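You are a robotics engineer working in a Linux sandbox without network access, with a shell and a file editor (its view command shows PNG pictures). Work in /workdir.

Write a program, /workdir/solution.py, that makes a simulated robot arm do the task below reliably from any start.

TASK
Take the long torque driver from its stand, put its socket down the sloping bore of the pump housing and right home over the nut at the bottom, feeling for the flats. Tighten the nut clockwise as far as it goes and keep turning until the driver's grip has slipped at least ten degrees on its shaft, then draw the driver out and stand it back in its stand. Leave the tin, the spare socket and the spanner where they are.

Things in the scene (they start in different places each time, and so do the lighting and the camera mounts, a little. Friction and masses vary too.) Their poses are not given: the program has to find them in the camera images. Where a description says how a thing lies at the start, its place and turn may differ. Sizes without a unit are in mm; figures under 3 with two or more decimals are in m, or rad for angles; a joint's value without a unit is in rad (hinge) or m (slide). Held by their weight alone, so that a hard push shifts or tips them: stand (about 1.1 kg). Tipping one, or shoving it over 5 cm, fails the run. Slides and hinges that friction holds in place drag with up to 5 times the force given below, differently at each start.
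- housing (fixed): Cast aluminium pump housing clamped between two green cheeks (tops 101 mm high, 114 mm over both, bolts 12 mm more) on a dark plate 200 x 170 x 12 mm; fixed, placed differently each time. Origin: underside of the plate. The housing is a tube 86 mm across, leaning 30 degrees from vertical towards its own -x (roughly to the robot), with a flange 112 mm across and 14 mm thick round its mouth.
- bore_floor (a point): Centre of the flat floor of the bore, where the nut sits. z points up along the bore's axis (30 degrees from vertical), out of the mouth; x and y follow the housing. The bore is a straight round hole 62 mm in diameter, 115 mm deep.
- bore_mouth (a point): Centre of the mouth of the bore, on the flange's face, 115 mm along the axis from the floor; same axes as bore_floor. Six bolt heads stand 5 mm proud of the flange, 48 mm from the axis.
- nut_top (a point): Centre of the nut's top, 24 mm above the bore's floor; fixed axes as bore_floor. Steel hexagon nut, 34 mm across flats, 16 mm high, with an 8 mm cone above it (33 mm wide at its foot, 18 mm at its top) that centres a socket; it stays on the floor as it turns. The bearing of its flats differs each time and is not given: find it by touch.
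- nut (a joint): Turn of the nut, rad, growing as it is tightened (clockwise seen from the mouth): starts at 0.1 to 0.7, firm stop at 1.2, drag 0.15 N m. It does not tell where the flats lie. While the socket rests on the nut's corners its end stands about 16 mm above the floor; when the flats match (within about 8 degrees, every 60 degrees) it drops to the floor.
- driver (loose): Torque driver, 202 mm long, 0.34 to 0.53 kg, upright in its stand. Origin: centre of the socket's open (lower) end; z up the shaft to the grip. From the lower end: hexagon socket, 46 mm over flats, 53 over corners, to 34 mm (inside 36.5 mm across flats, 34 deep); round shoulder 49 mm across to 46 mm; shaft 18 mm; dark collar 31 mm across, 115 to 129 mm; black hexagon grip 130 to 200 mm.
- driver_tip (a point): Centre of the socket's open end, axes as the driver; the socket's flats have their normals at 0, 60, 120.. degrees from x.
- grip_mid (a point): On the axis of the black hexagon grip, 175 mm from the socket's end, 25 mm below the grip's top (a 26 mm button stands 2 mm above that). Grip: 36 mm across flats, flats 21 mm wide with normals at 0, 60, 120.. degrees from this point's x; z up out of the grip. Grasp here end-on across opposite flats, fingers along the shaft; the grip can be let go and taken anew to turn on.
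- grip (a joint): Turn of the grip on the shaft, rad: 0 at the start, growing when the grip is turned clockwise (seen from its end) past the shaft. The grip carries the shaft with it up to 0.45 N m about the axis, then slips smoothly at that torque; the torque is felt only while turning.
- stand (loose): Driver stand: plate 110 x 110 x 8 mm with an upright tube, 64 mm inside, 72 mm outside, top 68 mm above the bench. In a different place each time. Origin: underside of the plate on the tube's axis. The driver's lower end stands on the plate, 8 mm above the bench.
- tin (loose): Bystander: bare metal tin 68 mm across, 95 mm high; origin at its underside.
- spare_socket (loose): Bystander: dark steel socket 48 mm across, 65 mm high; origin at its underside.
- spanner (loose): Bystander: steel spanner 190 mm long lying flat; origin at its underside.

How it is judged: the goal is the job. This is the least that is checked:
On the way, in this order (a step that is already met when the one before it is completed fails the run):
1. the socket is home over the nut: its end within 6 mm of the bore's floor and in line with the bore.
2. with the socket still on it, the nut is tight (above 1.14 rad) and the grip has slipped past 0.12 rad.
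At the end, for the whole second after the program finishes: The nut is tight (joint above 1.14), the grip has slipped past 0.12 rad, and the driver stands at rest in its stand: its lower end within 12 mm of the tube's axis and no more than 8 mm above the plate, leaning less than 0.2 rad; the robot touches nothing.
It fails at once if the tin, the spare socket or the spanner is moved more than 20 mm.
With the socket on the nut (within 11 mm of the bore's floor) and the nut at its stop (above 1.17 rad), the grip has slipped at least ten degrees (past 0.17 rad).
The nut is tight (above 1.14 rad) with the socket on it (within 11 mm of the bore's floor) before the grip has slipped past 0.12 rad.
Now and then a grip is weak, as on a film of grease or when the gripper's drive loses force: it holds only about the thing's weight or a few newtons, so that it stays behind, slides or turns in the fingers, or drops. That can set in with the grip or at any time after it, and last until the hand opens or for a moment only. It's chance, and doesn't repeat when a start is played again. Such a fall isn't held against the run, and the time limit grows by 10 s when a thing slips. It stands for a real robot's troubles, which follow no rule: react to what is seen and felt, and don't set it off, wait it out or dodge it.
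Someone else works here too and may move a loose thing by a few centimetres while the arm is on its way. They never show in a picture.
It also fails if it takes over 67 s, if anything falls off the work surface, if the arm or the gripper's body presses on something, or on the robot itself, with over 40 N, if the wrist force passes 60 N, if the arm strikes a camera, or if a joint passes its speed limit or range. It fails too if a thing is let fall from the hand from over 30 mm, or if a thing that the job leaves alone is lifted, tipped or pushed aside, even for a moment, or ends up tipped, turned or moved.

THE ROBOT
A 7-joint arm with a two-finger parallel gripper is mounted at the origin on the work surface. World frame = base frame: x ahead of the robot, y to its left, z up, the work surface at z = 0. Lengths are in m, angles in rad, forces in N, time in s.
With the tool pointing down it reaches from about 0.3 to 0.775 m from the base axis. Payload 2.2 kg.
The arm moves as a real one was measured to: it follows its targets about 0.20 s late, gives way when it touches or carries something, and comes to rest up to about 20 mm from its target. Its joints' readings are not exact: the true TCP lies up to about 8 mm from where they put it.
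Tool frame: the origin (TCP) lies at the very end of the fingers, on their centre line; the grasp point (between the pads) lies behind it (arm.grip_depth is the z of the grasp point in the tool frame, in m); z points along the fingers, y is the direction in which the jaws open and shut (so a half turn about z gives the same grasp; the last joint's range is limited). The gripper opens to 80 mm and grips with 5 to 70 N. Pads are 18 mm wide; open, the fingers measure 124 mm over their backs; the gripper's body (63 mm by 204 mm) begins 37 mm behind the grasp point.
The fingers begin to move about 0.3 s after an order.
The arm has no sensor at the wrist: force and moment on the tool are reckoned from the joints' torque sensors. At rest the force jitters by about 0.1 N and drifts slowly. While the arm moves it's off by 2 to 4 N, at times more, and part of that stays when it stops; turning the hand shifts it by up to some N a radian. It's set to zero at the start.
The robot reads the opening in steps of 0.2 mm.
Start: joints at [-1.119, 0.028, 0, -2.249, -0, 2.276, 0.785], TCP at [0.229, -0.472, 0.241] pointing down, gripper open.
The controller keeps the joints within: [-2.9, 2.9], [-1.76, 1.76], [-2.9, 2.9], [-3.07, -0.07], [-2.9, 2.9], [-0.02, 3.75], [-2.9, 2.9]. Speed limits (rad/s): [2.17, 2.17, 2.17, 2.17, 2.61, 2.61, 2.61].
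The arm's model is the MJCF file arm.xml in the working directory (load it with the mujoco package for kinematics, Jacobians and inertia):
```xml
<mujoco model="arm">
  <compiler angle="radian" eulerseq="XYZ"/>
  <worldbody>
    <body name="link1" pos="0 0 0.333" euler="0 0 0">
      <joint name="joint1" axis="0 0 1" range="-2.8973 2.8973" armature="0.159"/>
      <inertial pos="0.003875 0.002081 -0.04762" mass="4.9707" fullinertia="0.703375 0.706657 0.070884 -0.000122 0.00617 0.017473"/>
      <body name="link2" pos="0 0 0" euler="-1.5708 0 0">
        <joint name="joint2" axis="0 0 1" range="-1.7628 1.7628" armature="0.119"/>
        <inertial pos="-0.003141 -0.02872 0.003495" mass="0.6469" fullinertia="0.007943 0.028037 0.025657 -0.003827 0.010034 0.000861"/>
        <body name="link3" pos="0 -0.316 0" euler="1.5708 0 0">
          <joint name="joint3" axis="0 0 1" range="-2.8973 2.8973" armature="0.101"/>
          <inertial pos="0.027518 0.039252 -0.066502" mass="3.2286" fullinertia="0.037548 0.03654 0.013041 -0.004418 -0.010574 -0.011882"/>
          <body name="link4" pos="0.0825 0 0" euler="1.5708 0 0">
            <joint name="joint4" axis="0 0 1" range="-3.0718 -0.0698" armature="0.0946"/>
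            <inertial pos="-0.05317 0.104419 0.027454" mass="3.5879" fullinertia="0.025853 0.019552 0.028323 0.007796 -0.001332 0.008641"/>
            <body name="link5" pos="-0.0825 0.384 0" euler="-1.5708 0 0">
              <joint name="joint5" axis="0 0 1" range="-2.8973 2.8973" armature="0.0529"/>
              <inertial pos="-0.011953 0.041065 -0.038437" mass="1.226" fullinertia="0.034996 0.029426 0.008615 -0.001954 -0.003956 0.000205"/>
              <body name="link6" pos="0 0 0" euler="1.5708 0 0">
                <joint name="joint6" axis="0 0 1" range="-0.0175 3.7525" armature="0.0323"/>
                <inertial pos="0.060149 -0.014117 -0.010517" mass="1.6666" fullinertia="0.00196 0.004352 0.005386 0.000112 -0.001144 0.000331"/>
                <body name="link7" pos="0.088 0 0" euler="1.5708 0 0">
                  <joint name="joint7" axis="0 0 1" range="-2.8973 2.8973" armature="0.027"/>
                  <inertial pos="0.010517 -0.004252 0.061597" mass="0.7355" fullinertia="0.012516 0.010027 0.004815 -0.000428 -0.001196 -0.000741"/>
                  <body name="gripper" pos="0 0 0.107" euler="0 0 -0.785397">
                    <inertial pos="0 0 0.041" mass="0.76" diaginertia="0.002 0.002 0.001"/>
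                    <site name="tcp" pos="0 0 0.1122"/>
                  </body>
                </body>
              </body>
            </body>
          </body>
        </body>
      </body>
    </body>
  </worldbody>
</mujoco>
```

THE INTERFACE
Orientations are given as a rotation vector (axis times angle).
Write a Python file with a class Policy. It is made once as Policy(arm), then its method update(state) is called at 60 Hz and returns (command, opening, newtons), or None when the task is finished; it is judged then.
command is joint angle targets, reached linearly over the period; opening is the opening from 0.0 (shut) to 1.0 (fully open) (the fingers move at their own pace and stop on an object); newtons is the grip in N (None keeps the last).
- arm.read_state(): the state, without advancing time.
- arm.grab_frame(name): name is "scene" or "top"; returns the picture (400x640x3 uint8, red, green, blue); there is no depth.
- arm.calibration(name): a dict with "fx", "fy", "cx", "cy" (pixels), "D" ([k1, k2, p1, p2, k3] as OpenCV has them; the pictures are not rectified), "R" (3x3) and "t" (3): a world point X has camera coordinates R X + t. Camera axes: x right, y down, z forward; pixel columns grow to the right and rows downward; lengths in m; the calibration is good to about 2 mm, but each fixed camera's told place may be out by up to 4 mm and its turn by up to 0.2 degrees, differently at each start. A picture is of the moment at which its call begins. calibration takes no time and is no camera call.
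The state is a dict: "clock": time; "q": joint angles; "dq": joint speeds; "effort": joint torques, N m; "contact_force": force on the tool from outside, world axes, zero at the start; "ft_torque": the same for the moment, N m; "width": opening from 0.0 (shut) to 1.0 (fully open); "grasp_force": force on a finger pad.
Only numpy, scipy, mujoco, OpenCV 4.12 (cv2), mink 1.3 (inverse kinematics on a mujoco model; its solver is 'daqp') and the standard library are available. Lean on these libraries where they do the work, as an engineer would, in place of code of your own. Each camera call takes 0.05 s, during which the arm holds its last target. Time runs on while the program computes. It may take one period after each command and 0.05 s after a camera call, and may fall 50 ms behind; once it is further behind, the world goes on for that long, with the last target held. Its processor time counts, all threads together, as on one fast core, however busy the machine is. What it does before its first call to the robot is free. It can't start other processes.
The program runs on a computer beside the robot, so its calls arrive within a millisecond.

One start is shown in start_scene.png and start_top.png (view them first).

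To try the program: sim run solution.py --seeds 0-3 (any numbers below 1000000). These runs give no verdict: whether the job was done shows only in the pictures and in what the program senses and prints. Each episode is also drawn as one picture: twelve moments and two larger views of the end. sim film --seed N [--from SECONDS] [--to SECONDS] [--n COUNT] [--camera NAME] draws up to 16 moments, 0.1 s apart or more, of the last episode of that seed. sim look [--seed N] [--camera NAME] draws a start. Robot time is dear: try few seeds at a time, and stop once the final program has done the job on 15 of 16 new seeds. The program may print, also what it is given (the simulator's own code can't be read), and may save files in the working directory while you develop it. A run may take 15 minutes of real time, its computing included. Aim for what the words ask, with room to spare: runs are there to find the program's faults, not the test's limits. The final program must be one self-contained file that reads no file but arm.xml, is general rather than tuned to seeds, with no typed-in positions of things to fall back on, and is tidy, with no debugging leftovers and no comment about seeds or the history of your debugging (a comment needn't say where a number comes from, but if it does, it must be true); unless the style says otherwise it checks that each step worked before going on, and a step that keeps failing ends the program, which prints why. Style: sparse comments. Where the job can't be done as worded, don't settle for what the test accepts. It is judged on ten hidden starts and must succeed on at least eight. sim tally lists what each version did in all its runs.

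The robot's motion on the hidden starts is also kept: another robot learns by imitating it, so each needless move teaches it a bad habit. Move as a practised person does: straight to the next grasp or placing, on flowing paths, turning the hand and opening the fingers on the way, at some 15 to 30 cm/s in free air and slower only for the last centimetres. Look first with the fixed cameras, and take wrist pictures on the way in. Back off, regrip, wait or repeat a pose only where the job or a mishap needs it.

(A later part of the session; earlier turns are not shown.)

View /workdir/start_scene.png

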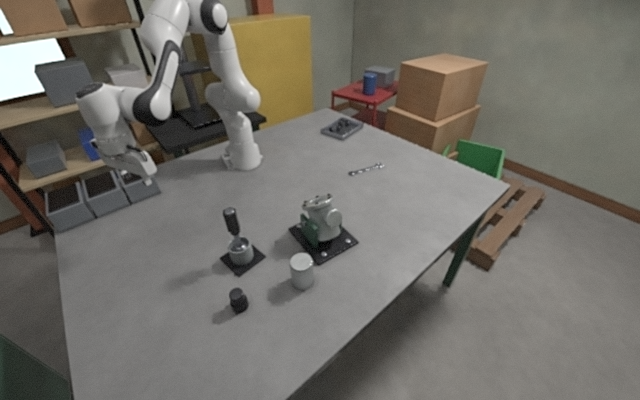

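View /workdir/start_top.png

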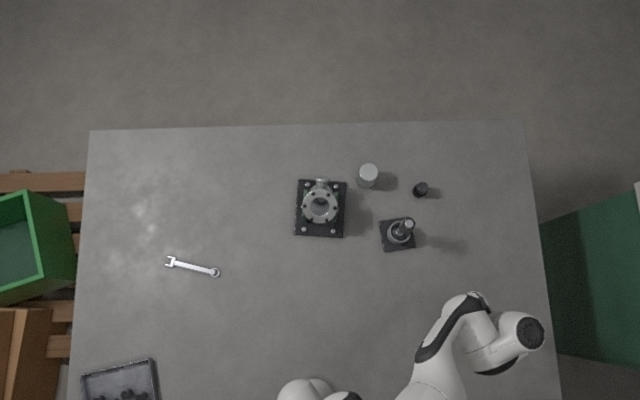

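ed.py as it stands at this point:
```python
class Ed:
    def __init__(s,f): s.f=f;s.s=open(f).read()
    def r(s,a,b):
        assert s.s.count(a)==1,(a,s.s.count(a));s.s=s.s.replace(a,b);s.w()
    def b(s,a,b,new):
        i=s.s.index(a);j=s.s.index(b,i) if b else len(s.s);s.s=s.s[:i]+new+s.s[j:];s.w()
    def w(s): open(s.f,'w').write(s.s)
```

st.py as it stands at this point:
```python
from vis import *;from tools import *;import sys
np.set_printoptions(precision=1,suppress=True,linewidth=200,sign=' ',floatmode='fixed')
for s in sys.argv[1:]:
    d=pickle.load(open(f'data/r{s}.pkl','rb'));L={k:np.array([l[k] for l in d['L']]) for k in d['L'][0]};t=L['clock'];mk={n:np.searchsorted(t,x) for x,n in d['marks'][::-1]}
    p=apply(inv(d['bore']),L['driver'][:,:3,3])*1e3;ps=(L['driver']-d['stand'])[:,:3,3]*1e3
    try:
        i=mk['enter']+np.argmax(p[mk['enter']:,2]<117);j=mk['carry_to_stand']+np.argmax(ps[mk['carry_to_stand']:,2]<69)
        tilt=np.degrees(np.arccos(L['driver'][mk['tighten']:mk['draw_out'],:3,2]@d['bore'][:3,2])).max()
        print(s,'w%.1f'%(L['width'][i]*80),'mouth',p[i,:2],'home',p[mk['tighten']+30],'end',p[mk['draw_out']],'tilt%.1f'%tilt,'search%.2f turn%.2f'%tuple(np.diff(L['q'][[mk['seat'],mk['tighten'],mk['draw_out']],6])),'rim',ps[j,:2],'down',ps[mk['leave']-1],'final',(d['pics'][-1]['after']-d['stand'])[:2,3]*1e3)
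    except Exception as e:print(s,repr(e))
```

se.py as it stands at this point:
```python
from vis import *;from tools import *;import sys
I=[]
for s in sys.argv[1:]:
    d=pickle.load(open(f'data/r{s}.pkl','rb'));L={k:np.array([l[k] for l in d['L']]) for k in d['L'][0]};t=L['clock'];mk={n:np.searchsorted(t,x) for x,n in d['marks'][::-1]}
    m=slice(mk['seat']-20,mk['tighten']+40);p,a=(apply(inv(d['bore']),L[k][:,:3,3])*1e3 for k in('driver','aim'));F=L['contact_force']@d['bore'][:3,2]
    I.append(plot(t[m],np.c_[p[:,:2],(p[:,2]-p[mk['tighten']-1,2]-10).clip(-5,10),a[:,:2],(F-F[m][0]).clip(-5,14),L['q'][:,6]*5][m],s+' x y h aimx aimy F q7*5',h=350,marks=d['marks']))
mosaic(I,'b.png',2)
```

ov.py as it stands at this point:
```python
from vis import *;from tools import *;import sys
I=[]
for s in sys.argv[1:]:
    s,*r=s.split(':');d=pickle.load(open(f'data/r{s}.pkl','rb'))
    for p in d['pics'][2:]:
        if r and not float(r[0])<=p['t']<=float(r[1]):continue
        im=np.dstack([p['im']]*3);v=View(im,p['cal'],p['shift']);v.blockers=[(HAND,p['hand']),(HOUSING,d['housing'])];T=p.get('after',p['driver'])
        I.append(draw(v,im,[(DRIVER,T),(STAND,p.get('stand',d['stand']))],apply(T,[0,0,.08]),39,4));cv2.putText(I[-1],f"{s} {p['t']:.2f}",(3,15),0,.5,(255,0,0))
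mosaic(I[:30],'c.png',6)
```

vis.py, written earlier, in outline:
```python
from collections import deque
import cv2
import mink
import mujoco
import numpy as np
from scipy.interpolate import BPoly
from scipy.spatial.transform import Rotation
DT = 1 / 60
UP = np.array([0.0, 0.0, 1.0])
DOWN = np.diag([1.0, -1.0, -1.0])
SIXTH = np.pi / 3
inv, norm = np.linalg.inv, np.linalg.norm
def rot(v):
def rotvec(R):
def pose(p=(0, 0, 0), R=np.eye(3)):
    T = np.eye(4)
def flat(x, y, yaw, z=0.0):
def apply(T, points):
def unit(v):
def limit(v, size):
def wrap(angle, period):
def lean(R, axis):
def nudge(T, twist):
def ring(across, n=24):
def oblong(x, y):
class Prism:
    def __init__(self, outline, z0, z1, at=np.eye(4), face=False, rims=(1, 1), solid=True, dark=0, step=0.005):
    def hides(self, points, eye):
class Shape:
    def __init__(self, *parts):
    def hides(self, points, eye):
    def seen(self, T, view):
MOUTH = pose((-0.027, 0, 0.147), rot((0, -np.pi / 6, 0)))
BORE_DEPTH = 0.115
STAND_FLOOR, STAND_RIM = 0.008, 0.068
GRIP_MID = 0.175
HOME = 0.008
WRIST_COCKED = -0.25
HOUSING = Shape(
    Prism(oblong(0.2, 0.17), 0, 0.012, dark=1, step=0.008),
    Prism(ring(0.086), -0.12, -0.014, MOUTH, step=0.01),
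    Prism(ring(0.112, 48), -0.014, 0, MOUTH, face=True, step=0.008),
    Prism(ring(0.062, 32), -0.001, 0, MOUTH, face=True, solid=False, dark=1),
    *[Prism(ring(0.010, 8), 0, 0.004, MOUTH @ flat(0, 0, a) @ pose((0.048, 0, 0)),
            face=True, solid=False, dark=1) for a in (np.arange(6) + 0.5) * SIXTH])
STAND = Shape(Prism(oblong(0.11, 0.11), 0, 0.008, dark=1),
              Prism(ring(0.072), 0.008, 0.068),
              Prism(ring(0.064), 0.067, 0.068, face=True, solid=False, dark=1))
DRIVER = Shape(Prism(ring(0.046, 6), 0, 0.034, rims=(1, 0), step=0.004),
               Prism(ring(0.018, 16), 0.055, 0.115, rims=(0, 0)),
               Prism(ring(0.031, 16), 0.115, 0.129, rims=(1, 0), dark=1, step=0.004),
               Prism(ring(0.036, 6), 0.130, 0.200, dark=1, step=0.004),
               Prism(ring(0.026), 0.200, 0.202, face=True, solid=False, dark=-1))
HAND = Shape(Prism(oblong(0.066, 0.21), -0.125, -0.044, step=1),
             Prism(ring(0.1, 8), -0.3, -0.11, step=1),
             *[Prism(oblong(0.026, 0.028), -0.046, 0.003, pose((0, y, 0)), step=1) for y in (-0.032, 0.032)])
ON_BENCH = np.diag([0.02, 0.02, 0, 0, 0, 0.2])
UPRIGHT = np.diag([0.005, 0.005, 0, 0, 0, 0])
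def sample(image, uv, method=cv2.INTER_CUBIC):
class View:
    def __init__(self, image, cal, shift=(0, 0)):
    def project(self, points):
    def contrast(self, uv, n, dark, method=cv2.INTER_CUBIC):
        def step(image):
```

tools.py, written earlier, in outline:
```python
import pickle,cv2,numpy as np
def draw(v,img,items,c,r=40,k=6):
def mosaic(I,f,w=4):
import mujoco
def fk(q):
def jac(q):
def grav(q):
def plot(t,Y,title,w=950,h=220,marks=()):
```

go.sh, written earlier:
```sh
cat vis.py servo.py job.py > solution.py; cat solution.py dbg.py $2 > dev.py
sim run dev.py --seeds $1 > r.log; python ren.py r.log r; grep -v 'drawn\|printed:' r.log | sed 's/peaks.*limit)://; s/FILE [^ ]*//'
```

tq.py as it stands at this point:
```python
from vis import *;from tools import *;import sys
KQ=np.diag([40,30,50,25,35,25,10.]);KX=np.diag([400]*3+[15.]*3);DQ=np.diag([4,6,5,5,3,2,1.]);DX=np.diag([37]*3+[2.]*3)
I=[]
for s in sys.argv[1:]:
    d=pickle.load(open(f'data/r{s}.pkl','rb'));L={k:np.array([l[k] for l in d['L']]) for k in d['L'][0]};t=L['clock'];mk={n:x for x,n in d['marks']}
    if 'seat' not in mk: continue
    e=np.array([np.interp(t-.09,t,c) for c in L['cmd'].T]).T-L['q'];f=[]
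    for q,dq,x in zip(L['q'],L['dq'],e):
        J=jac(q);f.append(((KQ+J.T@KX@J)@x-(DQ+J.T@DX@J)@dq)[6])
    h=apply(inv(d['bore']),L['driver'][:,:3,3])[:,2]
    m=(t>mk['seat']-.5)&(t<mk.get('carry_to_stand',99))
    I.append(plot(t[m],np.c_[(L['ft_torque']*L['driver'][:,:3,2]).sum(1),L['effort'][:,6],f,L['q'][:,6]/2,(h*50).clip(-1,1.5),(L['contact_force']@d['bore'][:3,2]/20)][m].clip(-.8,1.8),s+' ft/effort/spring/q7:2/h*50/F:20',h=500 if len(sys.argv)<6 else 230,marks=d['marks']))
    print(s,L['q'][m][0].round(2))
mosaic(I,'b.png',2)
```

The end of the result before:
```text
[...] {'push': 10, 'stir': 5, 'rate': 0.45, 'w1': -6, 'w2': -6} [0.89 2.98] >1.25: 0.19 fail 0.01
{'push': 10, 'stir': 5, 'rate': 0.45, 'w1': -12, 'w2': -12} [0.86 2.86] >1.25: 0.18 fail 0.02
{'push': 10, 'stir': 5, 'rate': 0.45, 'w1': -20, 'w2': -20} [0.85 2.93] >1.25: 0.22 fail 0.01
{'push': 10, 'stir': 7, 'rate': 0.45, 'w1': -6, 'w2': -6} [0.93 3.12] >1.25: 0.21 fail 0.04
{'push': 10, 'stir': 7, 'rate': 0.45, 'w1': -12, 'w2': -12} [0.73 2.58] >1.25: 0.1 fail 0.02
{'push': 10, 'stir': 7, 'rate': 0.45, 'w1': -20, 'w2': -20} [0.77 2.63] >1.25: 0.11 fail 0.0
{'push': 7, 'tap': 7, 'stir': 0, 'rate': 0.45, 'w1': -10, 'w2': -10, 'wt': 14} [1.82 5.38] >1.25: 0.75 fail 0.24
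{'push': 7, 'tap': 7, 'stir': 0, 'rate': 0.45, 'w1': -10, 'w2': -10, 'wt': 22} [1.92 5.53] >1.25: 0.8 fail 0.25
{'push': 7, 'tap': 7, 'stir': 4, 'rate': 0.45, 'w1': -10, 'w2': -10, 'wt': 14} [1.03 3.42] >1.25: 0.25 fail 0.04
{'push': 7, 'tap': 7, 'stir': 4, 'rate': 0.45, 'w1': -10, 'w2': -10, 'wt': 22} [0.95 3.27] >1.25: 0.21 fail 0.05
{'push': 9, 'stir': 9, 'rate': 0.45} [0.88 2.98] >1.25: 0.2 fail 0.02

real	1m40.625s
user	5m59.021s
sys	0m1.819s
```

```bash
cd /workdir; python - <<'E'
from ed import Ed
e=Ed('job.py')
e.b('self.press(P["push"]','\n','self.press(8, 0.45, 6 * rot(-14 * turning * UP)[:2, 0])')
e.r('P["leak"]*','');e.r('P.get("lead",.004)','0.004');e.r('self.press(5, 0)','self.press(4, 0)')
e.r('pose(-BORE_DEPTH * UP)','pose(BORE_TRIM - BORE_DEPTH * UP)')
e.r('self.state["clock"] + 8','self.state["clock"] + 10')
e.r('''            yield from self.press(1.5, 0.9)
''','''            yield from self.press(1.5, min(0.9, 0.1 * len(angles)))
''')
e.r('0.4 if self.place == "stand"','0.2 if self.place == "stand"')
e.r('most = 2.1 if self.tight else 0.2 if self.place == "stand" else 0.2 + self.turned','most = 2.1 if self.tight else 0.1 + self.turned')
e=Ed('vis.py');e.r('HOME = 0.008','HOME = 0.005');e.r('-0.25\n','-0.55\n')
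e.r('BORE_DEPTH = 0.115\n','BORE_DEPTH = 0.115\nBORE_TRIM = np.array([0.002, 0, 0.003])  # from where the bore is seen to where it is felt\n')
e=Ed('dbg.py');e.r("            pickle.dump(","            H=[l for l in s.L if l['holding']] or [st];print('stand moved',(s.stand-s.first_stand)[:2,3]*1e3,'min grip %.0f'%min(l['grasp_force'] for l in H))\n            pickle.dump(")
E
sh go.sh 10-17; python st.py {10..17}; python tq.py {10..17}
```

View /workdir/b.png

```text
seed 10: ran (20.86 s, 0.29 s of it while the program computed)
   {'wrist_N': 14.23, 'joint_speed': 0.51}
    Done: the nut is tight and the driver is back in its stand.
     take@0.0 close@2.2 lift@2.8 carry_to_bore@3.3 enter@5.5 descend@6.4 seat@7.4 tighten@10.8 draw_out@13.1 turn_back@13.1 carry_to_stand@14.3 enter@16.1 lower@16.9 leave@18.0
    stand moved [ 2.3 -0.5] min grip 70
seed 11: ran (20.66 s, 0.31 s of it while the program computed)
   {'wrist_N': 16.16, 'joint_speed': 0.52}
    Done: the nut is tight and the driver is back in its stand.
     take@0.0 close@2.5 lift@3.1 carry_to_bore@3.6 enter@5.8 descend@6.6 seat@7.6 tighten@11.4 draw_out@13.3 turn_back@13.3 carry_to_stand@14.4 enter@16.1 lower@16.9 leave@17.8
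    stand moved [ 0.6 -0.4] min grip 69
seed 12: ran (22.5 s, 0.3 s of it while the program computed)
   {'wrist_N': 16.89, 'joint_speed': 0.53}
    Mishap at 10.0 s: the grip is weak.
    Done: the nut is tight and the driver is back in its stand.
     take@0.0 close@2.4 lift@3.0 carry_to_bore@3.5 enter@5.8 descend@6.6 seat@7.7 tighten@9.9 recover@10.0 take@10.9 close@11.5 seat@12.4 tighten@12.6 draw_out@14.6 turn_back@14.6 carry_to_stand@15.8 enter@17.9 lower@18.7 leave@19.7
    stand moved [ 3.  -0.8] min grip 69
seed 13: ran (17.72 s, 0.34 s of it while the program computed)
   {'wrist_N': 7.78, 'joint_speed': 0.45}
    Done: the nut is tight and the driver is back in its stand.
     take@0.0 close@2.7 lift@3.2 carry_to_bore@3.7 enter@5.6 descend@6.4 seat@7.4 tighten@8.2 draw_out@10.1 turn_back@10.1 carry_to_stand@11.3 enter@13.2 lower@14.0 leave@14.9
    stand moved [ 1.1 -0.8] min grip 65
seed 14: ran (18.84 s, 0.26 s of it while the program computed)
   {'wrist_N': 16.14, 'joint_speed': 0.39}
    Done: the nut is tight and the driver is back in its stand.
     take@0.0 close@2.7 lift@3.3 carry_to_bore@3.8 enter@5.4 descend@6.2 seat@7.3 tighten@9.9 draw_out@11.5 turn_back@11.5 carry_to_stand@12.6 enter@14.3 lower@15.1 leave@16.0
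    stand moved [ 2.1 -1.7] min grip 66
seed 15: ran (28.14 s, 0.28 s of it while the program computed)
   {'wrist_N': 17.24, 'joint_speed': 0.56}
    Mishap at 15.1 s: the wrist can turn no further.
    Done: the nut is tight and the driver is back in its stand.
     take@0.0 close@2.5 lift@3.0 carry_to_bore@3.5 enter@6.2 descend@7.0 seat@8.1 tighten@13.4 recover@15.1 take@16.1 close@18.0 seat@18.9 tighten@19.1 draw_out@20.3 turn_back@20.3 carry_to_stand@21.4 enter@23.5 lower@24.4 leave@25.3
    stand moved [ 2.8 -1.7] min grip 69
seed 16: ran (27.67 s, 0.37 s of it while the program computed)
   {'wrist_N': 17.03, 'joint_speed': 0.54}
    Mishap at 16.0 s: the wrist can turn no further.
    Done: the nut is tight and the driver is back in its stand.
     take@0.0 close@2.5 lift@3.1 carry_to_bore@3.6 enter@6.0 descend@6.8 seat@7.8 turn_back@12.4 turn_back@13.2 tighten@13.8 recover@16.0 take@16.9 close@18.0 seat@19.0 tighten@19.1 draw_out@19.9 turn_back@19.9 carry_to_stand@21.1 enter@23.0 lower@23.8 leave@24.8
    stand moved [ 4.  -0.5] min grip 69
seed 17: ran (19.35 s, 0.32 s of it while the program computed)
   {'wrist_N': 12.95, 'joint_speed': 0.43}
    Done: the nut is tight and the driver is back in its stand.
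     take@0.0 close@2.9 lift@3.4 carry_to_bore@3.9 enter@5.8 descend@6.7 seat@7.7 tighten@10.3 draw_out@11.9 turn_back@11.9 carry_to_stand@13.0 enter@14.8 lower@15.6 leave@16.5
    stand moved [ 1.8 -2.2] min grip 60
8 run
10 w35.4 mouth [-0.9 -1.0] home [-2.2 -1.6  2.3] end [-2.2  2.5  2.4] tilt0.8 search1.07 turn1.77 rim [-0.1 -0.5] down [ 0.8 -2.0  7.5] final [ 2.9 -1.2]
11 w35.7 mouth [-0.6 -1.2] home [ 2.7 -0.1  0.4] end [ 2.8 -0.8  0.5] tilt0.7 search1.21 turn1.45 rim [ 0.4  0.3] down [ 1.8 -0.6 10.0] final [-2.8 -0.7]
12 w35.5 mouth [-1.2 -1.1] home [ 1.9 -9.4 -0.6] end [-0.0  0.4 -0.1] tilt3.4 search0.57 turn1.28 rim [ 0.5  0.1] down [ 1.7 -0.3  7.9] final [-0.3  1.1]
13 w36.0 mouth [-0.9 -1.0] home [-0.6 -0.4  0.8] end [ 0.7  1.1  0.8] tilt0.4 search0.02 turn1.34 rim [ 0.8  0.9] down [ 1.9  0.3  9.1] final [-1.6  1.0]
14 w36.3 mouth [-1.6 -0.4] home [ 3.2 -4.8  1.6] end [ 2.5 -6.0  1.7] tilt0.8 search0.58 turn1.15 rim [ 0.1 -0.9] down [ 1.9 -1.3 10.1] final [-3.2 -1.1]
15 w35.7 mouth [-0.4 -0.6] home [ 0.2 -5.7 -1.3] end [ 0.9 -0.8 -1.5] tilt1.5 search1.89 turn0.17 rim [ 0.6  0.4] down [ 2.0 -0.0  8.5] final [ 0.9 -0.4]
16 w35.4 mouth [-0.7 -0.8] home [ 0.1 -1.3 -1.7] end [ 1.1 -0.6 -1.3] tilt1.4 search1.52 turn1.20 rim [ 0.9  0.4] down [ 2.3  0.0  7.4] final [ 0.1  1.3]
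17 w36.3 mouth [-0.2 -1.1] home [ 4.1 -0.3  0.6] end [ 4.1 -0.7  0.8] tilt0.5 search0.78 turn1.08 rim [ 0.4  0.2] down [ 1.2 -0.4  9.7] final [-6.0  0.7]
10 [-0.03 -0.14  0.   -2.66 -0.44  3.04 -0.71]
11 [ 0.07 -0.07  0.01 -2.55 -0.71  2.95 -0.74]
12 [ 0.04 -0.02 -0.01 -2.6  -1.22  3.08  0.22]
13 [ 0.07  0.1  -0.01 -2.38 -0.34  2.99 -0.69]
14 [ 0.34 -0.09 -0.02 -2.62  0.39  3.05 -0.45]
15 [ 0.37  0.14 -0.03 -2.36 -1.06  2.85  0.75]
16 [ 0.18 -0.01 -0.01 -2.59 -1.16  3.07  1.86]
17 [ 0.28  0.04 -0.   -2.43 -0.59  2.94 -0.73]
```

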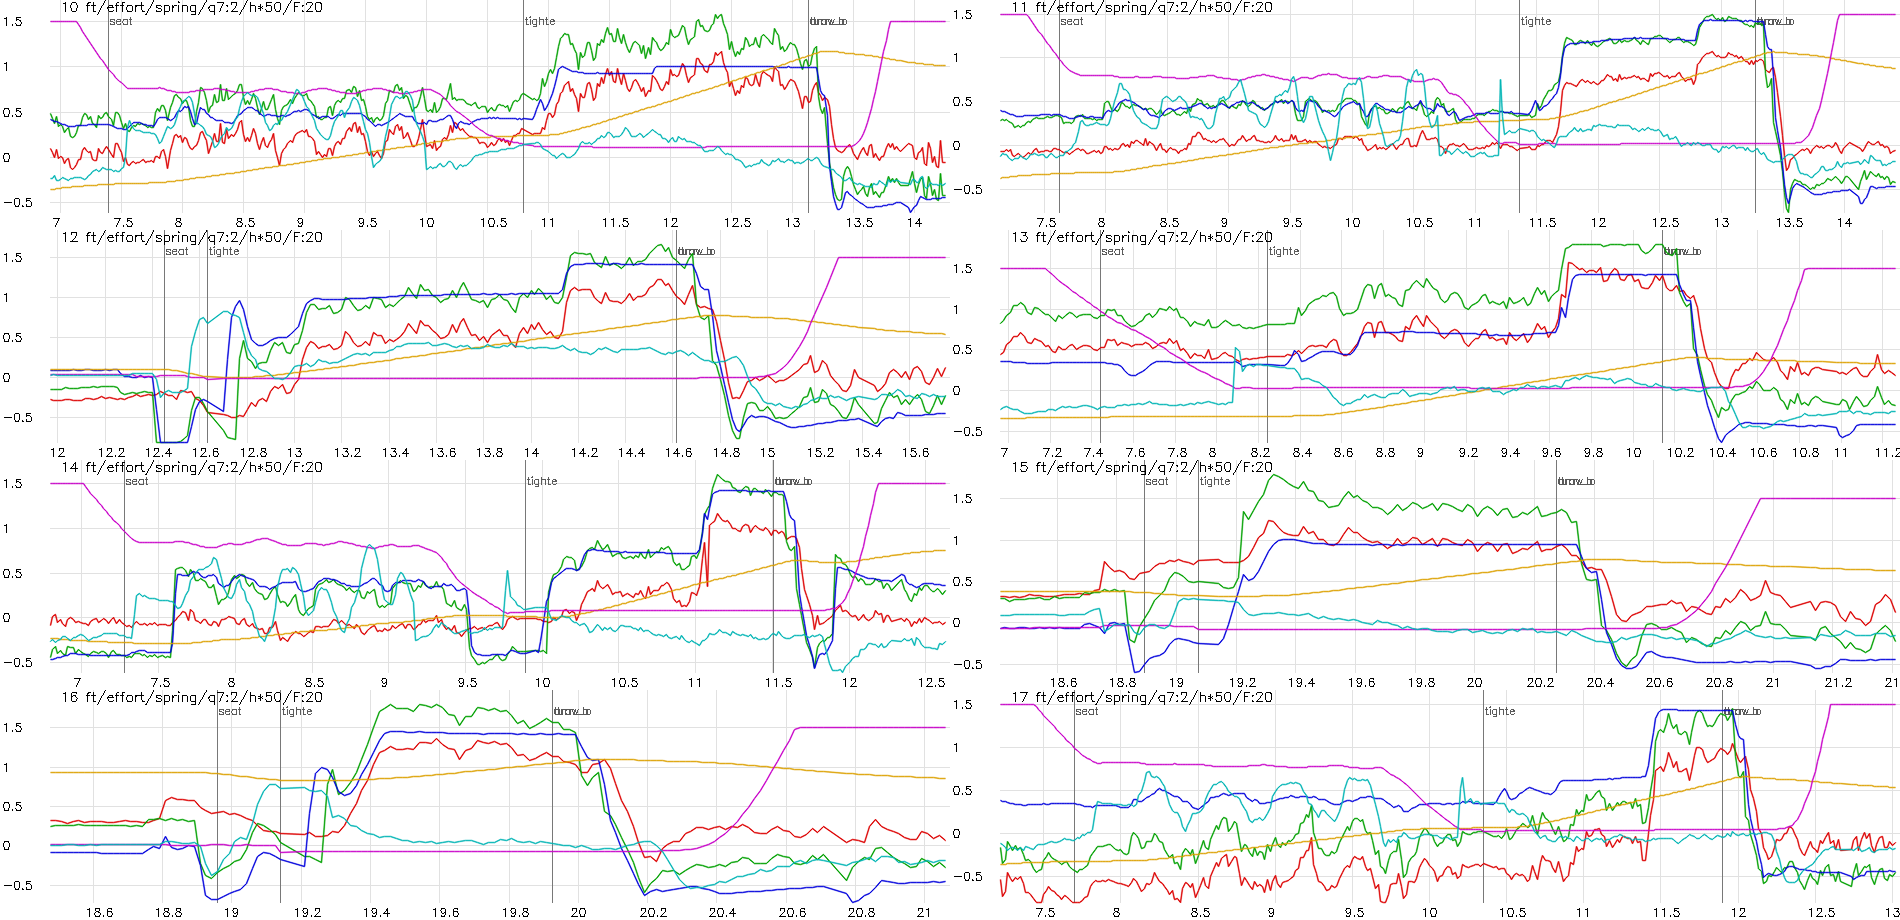

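```bash
cd /workdir; sed -i "s/for x,n in d\['marks'\]}/for x,n in d['marks'][::-1]}/" tq.py; python tq.py 15 16; cp b.png a.png; python se.py 10 11 12 14 15 16; python ov.py 12:5:13 15:6:22 10:13.5:17 13:11:14
```

View /workdir/a.png

View /workdir/b.png

```text
15 [ 0.39 -0.01 -0.   -2.42 -0.81  2.76 -0.69]
16 [ 0.24 -0.21  0.01 -2.71 -0.69  2.98 -0.77]
```

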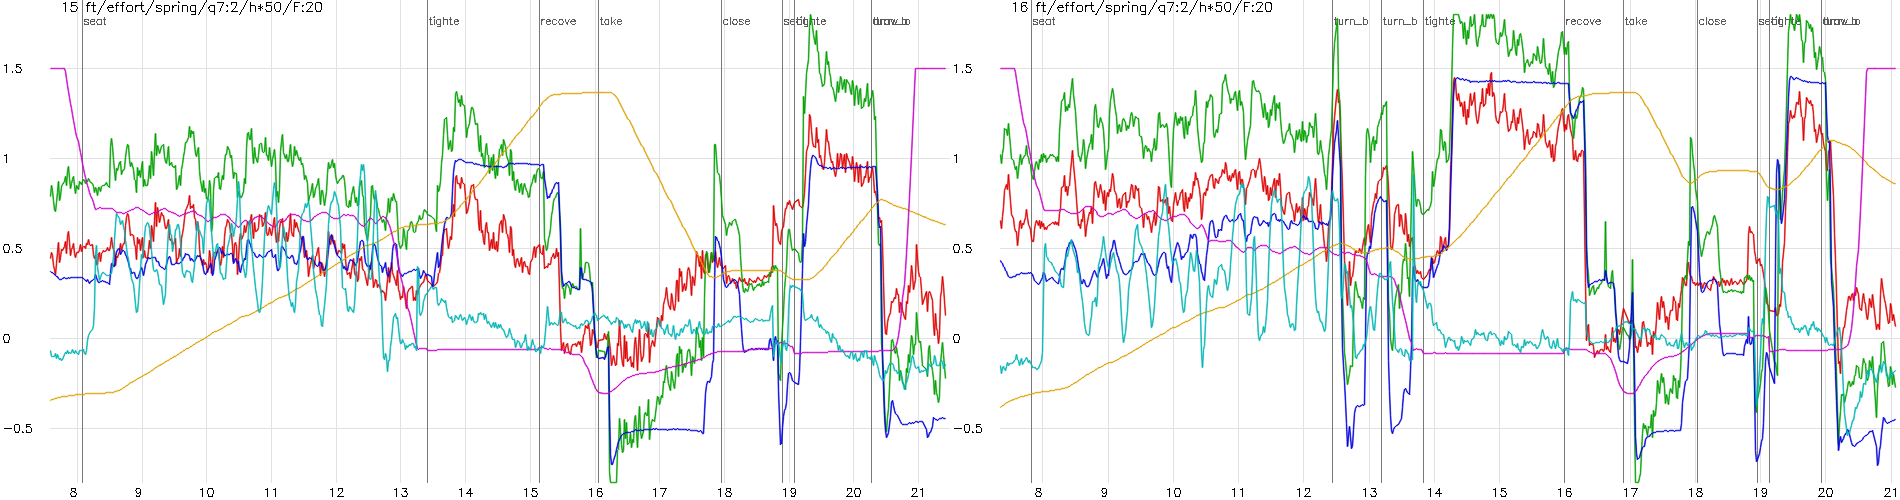

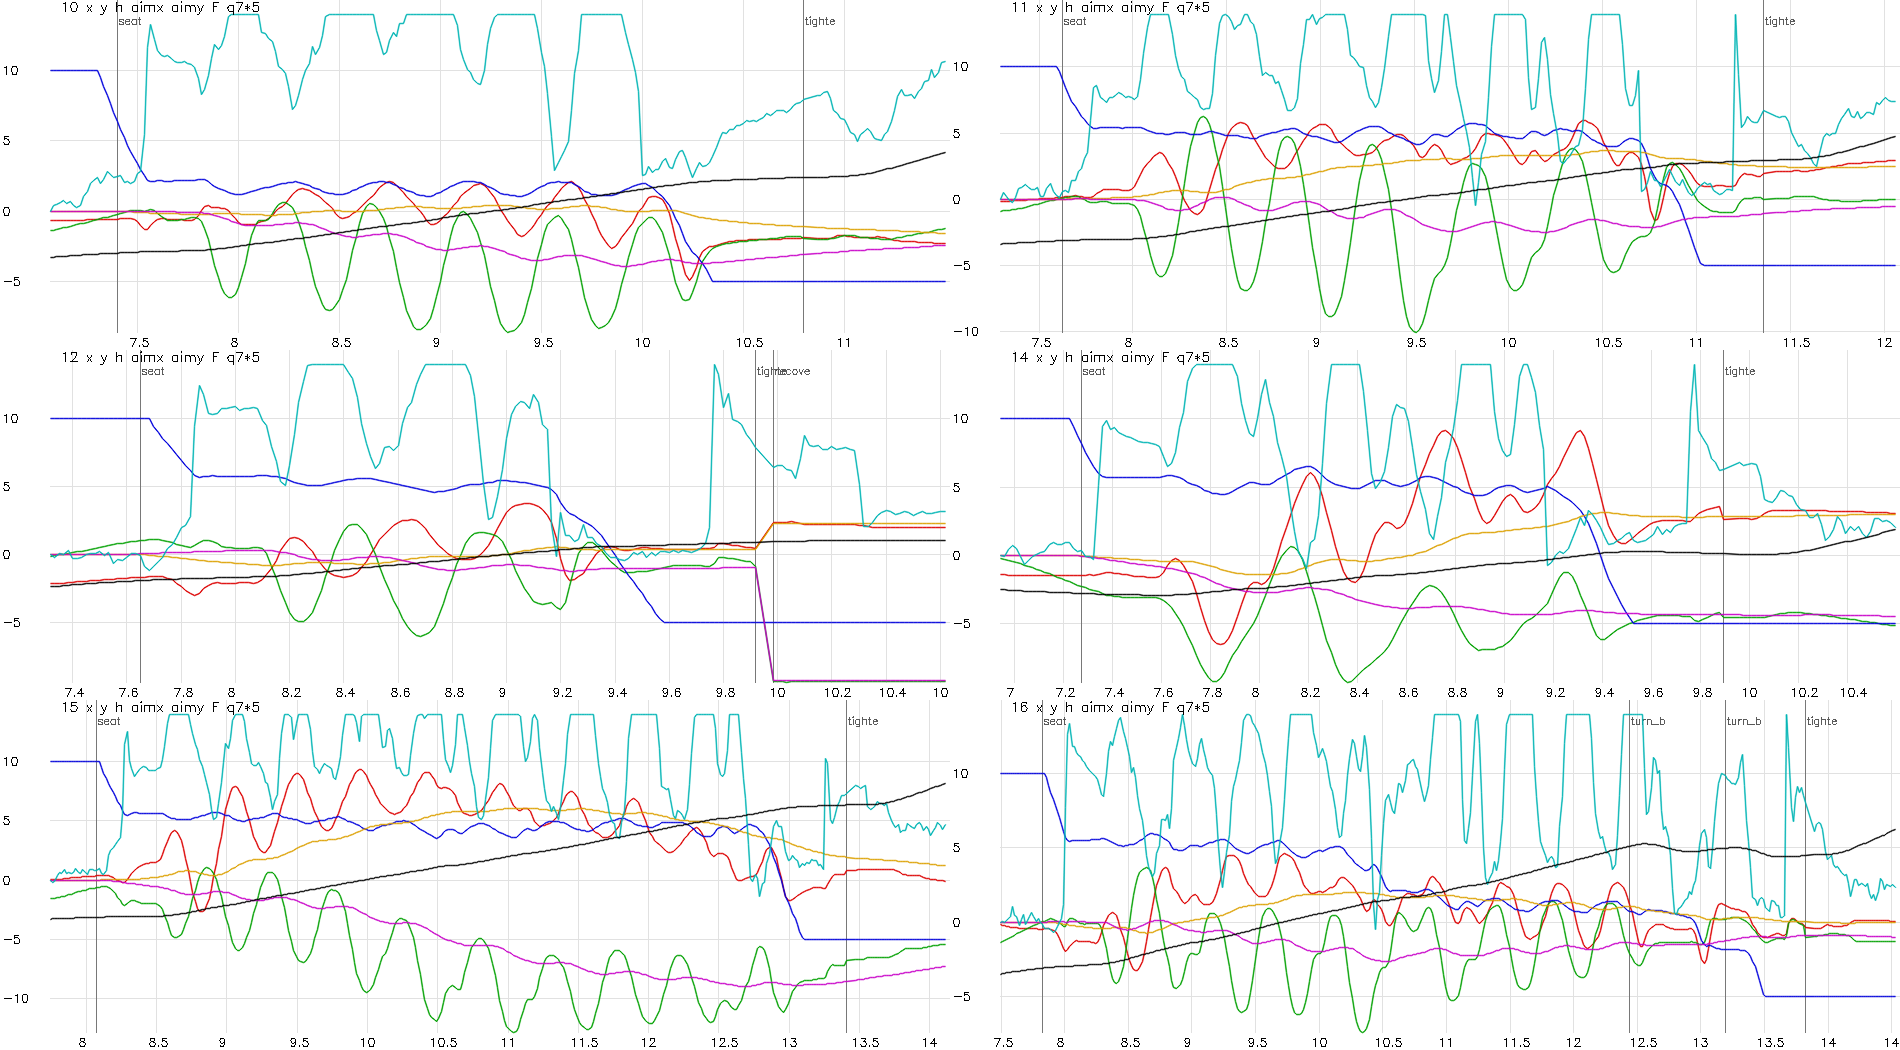

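```bash
cd /workdir; export OPENBLAS_NUM_THREADS=1; cat > sb.py <<'E'
from vis import *;from tools import *
np.set_printoptions(precision=1,suppress=True,linewidth=200)
P=STAND.parts
for nm,SH in dict(now=STAND,norim=Shape(P[0],Prism(ring(.072),.008,.068,rims=(1,0)),P[2]),plate=Shape(P[0],Prism(ring(.072),.008,.068,rims=(0,0))),b=Shape(P[0],Prism(ring(.072),.008,.068,rims=(0,0)),P[2])).items():
  o=[]
  for s in range(10,18):
    d=pickle.load(open(f'data/r{s}.pkl','rb'));ps=d['pics'];mk=lambda p:View(np.dstack([p['im']]*3),p['cal'],p['shift']);V=[mk(p) for p in (ps[0],ps[1],ps[-2])]
    for v,p in zip(V,(ps[1],ps[1],ps[-2])):v.blockers=[(DRIVER,p['after'])]
    T=[fit(SH,ps[1]['stand'],[v],ON_BENCH)[0][:2,3]*1e3 for v in V];V[0].blockers=[(STAND,ps[1]['stand'])];D=fit(DRIVER,ps[1]['after'],V[:1],UPRIGHT)[0][:2,3]*1e3
    o.append(np.r_[T[1]-T[0],T[2]-T[0],D-T[0]])
  print(nm,np.mean(o,0),np.std(o,0))
E
python sb.py
python - <<'E'
from ed import Ed
e=Ed('job.py')
e.b('    def press(','        yield from self.tick()','''    def press(self, newtons, rate, stir=(0, 0), level=None):
        """For one period, bear on the driver down the bore (or keep it at a level) and turn it
        clockwise, giving way sideways."""
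        self.servo.push += limit(self.bore[:3, :3] @ (*stir, -newtons) - self.servo.push, 100 * self.dt)
        tip, aim = (apply(inv(self.bore), T[:3, 3]) for T in (self.driver, self.aim))
        rise = np.clip(15 * ((tip[2] - 0.004 if level is None else level) - aim[2]), -0.025, 0.04)
        twist = np.array([[*(tip - aim)[:2], rise], [0, 0, -rate]]) @ self.bore[:3, :3].T
        self.aim = nudge(self.aim, twist.ravel() * self.dt)
''')
e.b('    def turn_back','    # ---- steps','''    def twist(self, angle, newtons=0, level=None):
        for _ in range(round(abs(angle) / 0.7 / DT)):
            yield from self.press(newtons, 0.7 * np.sign(angle), level=level)

''')
e.r('''    def watch_driver(''','''    def pin_to_nut(self):
        """The seated socket is on the bore's axis, however the driver has rocked between the pads."""
        before = self.driver
        self.doubt[14, 14] += 0.02 ** 2
        self.pin(self.bore[:3, 3], self.bore[:3, :2].T, [0.002, 0.002])
        self.aim, self.eased_hold = self.driver @ inv(before) @ self.aim, self.hold

    def watch_driver(''')
e.r('''        if norm(view.project(other[:3, 3]) - view.project(T[:3, 3])) > 2:
''','''        lowest = DRIVER.seen(T, view)[0][:, 2].min(initial=GRIP_MID) * UP
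        if norm(view.project(apply(other, lowest)) - view.project(apply(T, lowest))) > 2:
''')
e.r('''self.in_line(self.bore, q[6] - WRIST_COCKED)''','''R''')
e.b('        R = self.in_line(self.bore)\n','        yield from self.travel([[(*self.aim[:2, 3], mouth','''        # With the jaws along the scene camera's ray, it sees how the driver sits across the pads.
        R = self.in_line(self.bore)
        ray = self.hold[:3, :3] @ R.T @ (mouth - self.first["scene"].eye)
        spin = wrap(np.arctan2(-ray[0], ray[1]), np.pi)
        spin -= np.clip(spin, -0.5, 0.5)
        wrist = self.servo.foresee(pose(self.bore[:3, 3], R) @ inv(self.hold))[0][6]
        R = self.in_line(self.bore, wrist - np.clip(wrist - spin, -1.0, WRIST_COCKED))
''')
e.r('0.1 + self.turned','WRIST_COCKED - 0.4 + self.turned')
e.b('    def seat(','    def draw_out','''    def seat(self):
        """Turn under a light push until the flats match, and let the socket sink to the floor. The
        search goes anticlockwise first, which winds up the wrist; a slight stirring keeps the
        socket from riding on the ledge round the nut's cone."""
        heights, turning, way = deque(maxlen=10), 0.0, -1
        end, corners, newtons = self.state["clock"] + 13, None, 4
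        while self.state["clock"] < end:
            heights.append(self.height(self.bore))
            if len(heights) < heights.maxlen or heights[0] - heights[-1] > 0.0007:
                yield from self.press(newtons, 0)
                continue
            if corners is None and heights[-1] > 0.011:
                corners = min(heights[-1], 0.021)
                while self.height(self.bore) > corners - 0.0022 and self.state["clock"] < end:
                    turning += self.dt
                    way = 1 if turning // 2.6 % 2 else -1
                    yield from self.press(7, 0.45 * way, 3.5 * rot(-9 * way * turning * UP)[:2, 0])
                yield from self.twist(-0.06 * way, newtons)
            elif heights[-1] < (HOME if corners is None or newtons > 8 else min(HOME, corners - 0.0135)):
                self.pin_to_nut()
                self.watch_driver()
                if self.height(self.bore) < HOME + 0.001:
                    return
                corners = None
            else:
                newtons = min(newtons + 3, 13)
                yield from self.twist(-0.1 * way, newtons)
                way = way if newtons < 10 else -way
                corners = None if newtons > 8 and self.height(self.bore) > 0.011 else corners
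            heights.clear()
        raise Mishap("the socket does not go home")

    def tighten(self):
        """Turn until the torque steps up at the nut's stop, then on while the grip slips. Should no
        clear step be felt, turn through the play and the nut's longest travel before counting the
        slip. The socket is kept just off the floor, whose friction would slip the grip too early."""
        play, longest, slip = 0.3, 1.15, 0.3
        start, level, done_before = self.wrist, self.height(self.bore) + 0.0008, self.turned
        torques, stop, angle = [], np.inf, 0.0
        while self.turned < longest + slip and angle < stop + slip:
            yield from self.press(0, min(0.9, 0.1 * len(torques)), level=level)
            if self.weak:
                raise Mishap("the grip is weak")
            if self.height(self.bore) > level + 0.004:
                raise Mishap("the socket rode up the nut")
            angle = self.wrist - start
            self.turned = done_before + max(0, angle - play)
            torques.append(self.servo.wrist_torque)
            if angle > play + 0.3:
                if stop == np.inf:
                    drag = np.median(torques[-14:-9])
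                step = np.median(torques[-5:]) - drag
                self.felt_stop |= step > 0.03
                stop = min(stop, angle) if step > 0.13 else np.inf
        if np.median(torques[-10:]) < Servo.FRICTION[6] + 0.3:
            self.turned = 0.0
            raise Mishap("the driver turns without the torque of a tight nut")
        self.tight = True
        self.pin_to_nut()

''')
e.r('yield from self.turn_back(back, 0)','yield from self.twist(-back, level=self.height(self.bore))')
e.r('out]], None, 0.16, 0.16,\n                                           ','out]], self.in_line(self.bore),\n                                           0.16, 0.16, ')
e.r('self.tight = False','self.tight = self.felt_stop = False')
e.r('''                print("Done: the nut is tight and the driver is back in its stand.")
''','''                print("Done: the nut is tight and the driver is back in its stand." if self.felt_stop else
                      "The driver is back in its stand, but the nut's stop was not felt: it may not be tight.")
''')
e=Ed('vis.py');e.r('-0.55\n','0.5\n');e.r('Prism(ring(0.072), 0.008, 0.068)','Prism(ring(0.072), 0.008, 0.068, rims=(1, 0))')
E
sh go.sh 7,10,12,15,16,17; python st.py 7 10 12 15 16 17; python tq.py 7 10 12 15 16 17
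```

View /workdir/b.png

```text
now [ 3.3 -0.9  1.7  0.2  0.2  0.6] [3.7 3.8 2.5 2.1 1.5 2. ]
norim [ 2.8 -0.7  1.2  0.3  0.2  0.6] [3.6 3.8 2.5 2.1 1.5 2. ]
plate [ 2.9 -1.   1.4  0.   0.3  0.4] [3.6 3.7 2.5 2.  1.5 2. ]
b [ 2.9 -0.7  1.3  0.2  0.3  0.5] [3.6 3.8 2.4 2.1 1.4 2. ]
seed 7: ran (19.51 s, 0.28 s of it while the program computed)
   {'wrist_N': 13.39, 'joint_speed': 0.46}
    Done: the nut is tight and the driver is back in its stand.
     take@0.0 close@2.8 lift@3.4 carry_to_bore@3.9 enter@5.7 descend@6.5 seat@7.5 twist@9.6 tighten@10.2 draw_out@12.0 twist@12.0 carry_to_stand@13.1 enter@14.9 lower@15.8 leave@16.7
    stand moved [ 0.8 -0.6] min grip 70
seed 10: ran (18.15 s, 0.27 s of it while the program computed)
   {'wrist_N': 9.61, 'joint_speed': 0.43}
    Done: the nut is tight and the driver is back in its stand.
     take@0.0 close@2.2 lift@2.8 carry_to_bore@3.3 enter@5.1 descend@5.9 seat@6.9 twist@7.8 tighten@8.3 draw_out@10.6 twist@10.6 carry_to_stand@11.7 enter@13.5 lower@14.4 leave@15.3
    stand moved [ 1.8 -0.2] min grip 70
seed 12: ran (19.67 s, 0.27 s of it while the program computed)
   {'wrist_N': 12.79, 'joint_speed': 0.51}
    Done: the nut is tight and the driver is back in its stand.
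     take@0.0 close@2.4 lift@2.9 carry_to_bore@3.4 enter@5.5 descend@6.3 seat@7.4 twist@9.2 tighten@9.8 draw_out@11.8 twist@11.8 carry_to_stand@12.9 enter@15.1 lower@15.9 leave@16.8
    stand moved [ 2.5 -0.6] min grip 69
seed 15: ran (19.49 s, 0.26 s of it while the program computed)
   {'wrist_N': 12.51, 'joint_speed': 0.51}
    The driver is back in its stand, but the nut's stop was not felt: it may not be tight.
     take@0.0 close@2.5 lift@3.0 carry_to_bore@3.5 enter@5.7 descend@6.5 seat@7.5 twist@8.8 tighten@9.4 draw_out@11.7 twist@11.7 carry_to_stand@12.8 enter@14.9 lower@15.7 leave@16.7
    stand moved [ 2.3 -1.6] min grip 69
seed 16: ran (18.17 s, 0.26 s of it while the program computed)
   {'wrist_N': 9.94, 'joint_speed': 0.51}
    Done: the nut is tight and the driver is back in its stand.
     take@0.0 close@2.4 lift@3.0 carry_to_bore@3.5 enter@5.4 descend@6.2 seat@7.3 twist@8.3 tighten@8.9 draw_out@10.5 twist@10.5 carry_to_stand@11.6 enter@13.6 lower@14.4 leave@15.4
    stand moved [ 3.4 -0.5] min grip 70
seed 17: ran (17.04 s, 0.28 s of it while the program computed)
   {'wrist_N': 12.35, 'joint_speed': 0.45}
    Done: the nut is tight and the driver is back in its stand.
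     take@0.0 close@2.9 lift@3.4 carry_to_bore@3.9 enter@5.6 descend@6.5 seat@7.5 tighten@8.3 draw_out@9.6 twist@9.6 carry_to_stand@10.7 enter@12.5 lower@13.3 leave@14.2
    stand moved [ 1.2 -1.9] min grip 60
6 run
7 w35.4 mouth [-1.1 -1.4] home [ 0.2 -1.3  0.0] end [ 0.2  0.0  0.1] tilt0.9 search-0.73 turn1.31 rim [ 0.3 -0.2] down [ 1.4 -1.1  9.1] final [-0.7 -0.4]
10 w35.4 mouth [-1.0 -1.1] home [-1.0  0.9  0.8] end [ 0.5  0.9  1.0] tilt0.9 search-0.10 turn1.75 rim [-0.0 -0.4] down [ 0.9 -1.7  8.0] final [-1.2  0.2]
12 w35.5 mouth [-1.3 -1.3] home [-1.0 -1.6 -0.8] end [-0.4  0.7 -0.6] tilt0.8 search-0.50 turn1.56 rim [ 0.6  0.1] down [ 1.6 -0.8  8.2] final [-0.1  0.1]
15 w35.7 mouth [-0.4 -0.9] home [ 1.1 -0.9 -0.7] end [ 0.4 -0.4 -0.6] tilt1.0 search-0.35 turn1.76 rim [ 0.3  0.1] down [ 1.6 -0.2  8.5] final [-0.7 -1.4]
16 w35.4 mouth [-0.8 -0.9] home [ 0.1 -0.5 -1.0] end [-0.1  0.6 -0.9] tilt0.8 search-0.15 turn1.11 rim [ 0.7  0.7] down [ 2.0  0.4  7.5] final [ 0.4  0.4]
17 w36.3 mouth [-0.4 -1.2] home [-1.1 -0.4  1.2] end [-0.1  0.3  1.4] tilt0.6 search0.05 turn0.91 rim [ 0.3  0.4] down [ 2.1 -0.5 10.3] final [-3.6 -0.6]
7 [ 0.15  0.04 -0.   -2.44 -0.54  2.98  0.31]
10 [-0.02 -0.14 -0.   -2.67 -0.39  3.05  0.29]
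12 [ 0.11 -0.23  0.01 -2.73 -0.64  2.99  0.23]
15 [ 0.39 -0.   -0.   -2.42 -0.81  2.76  0.37]
16 [ 0.24 -0.21  0.01 -2.71 -0.67  2.98  0.25]
17 [ 0.27  0.04 -0.01 -2.44 -0.58  2.96  0.31]
```

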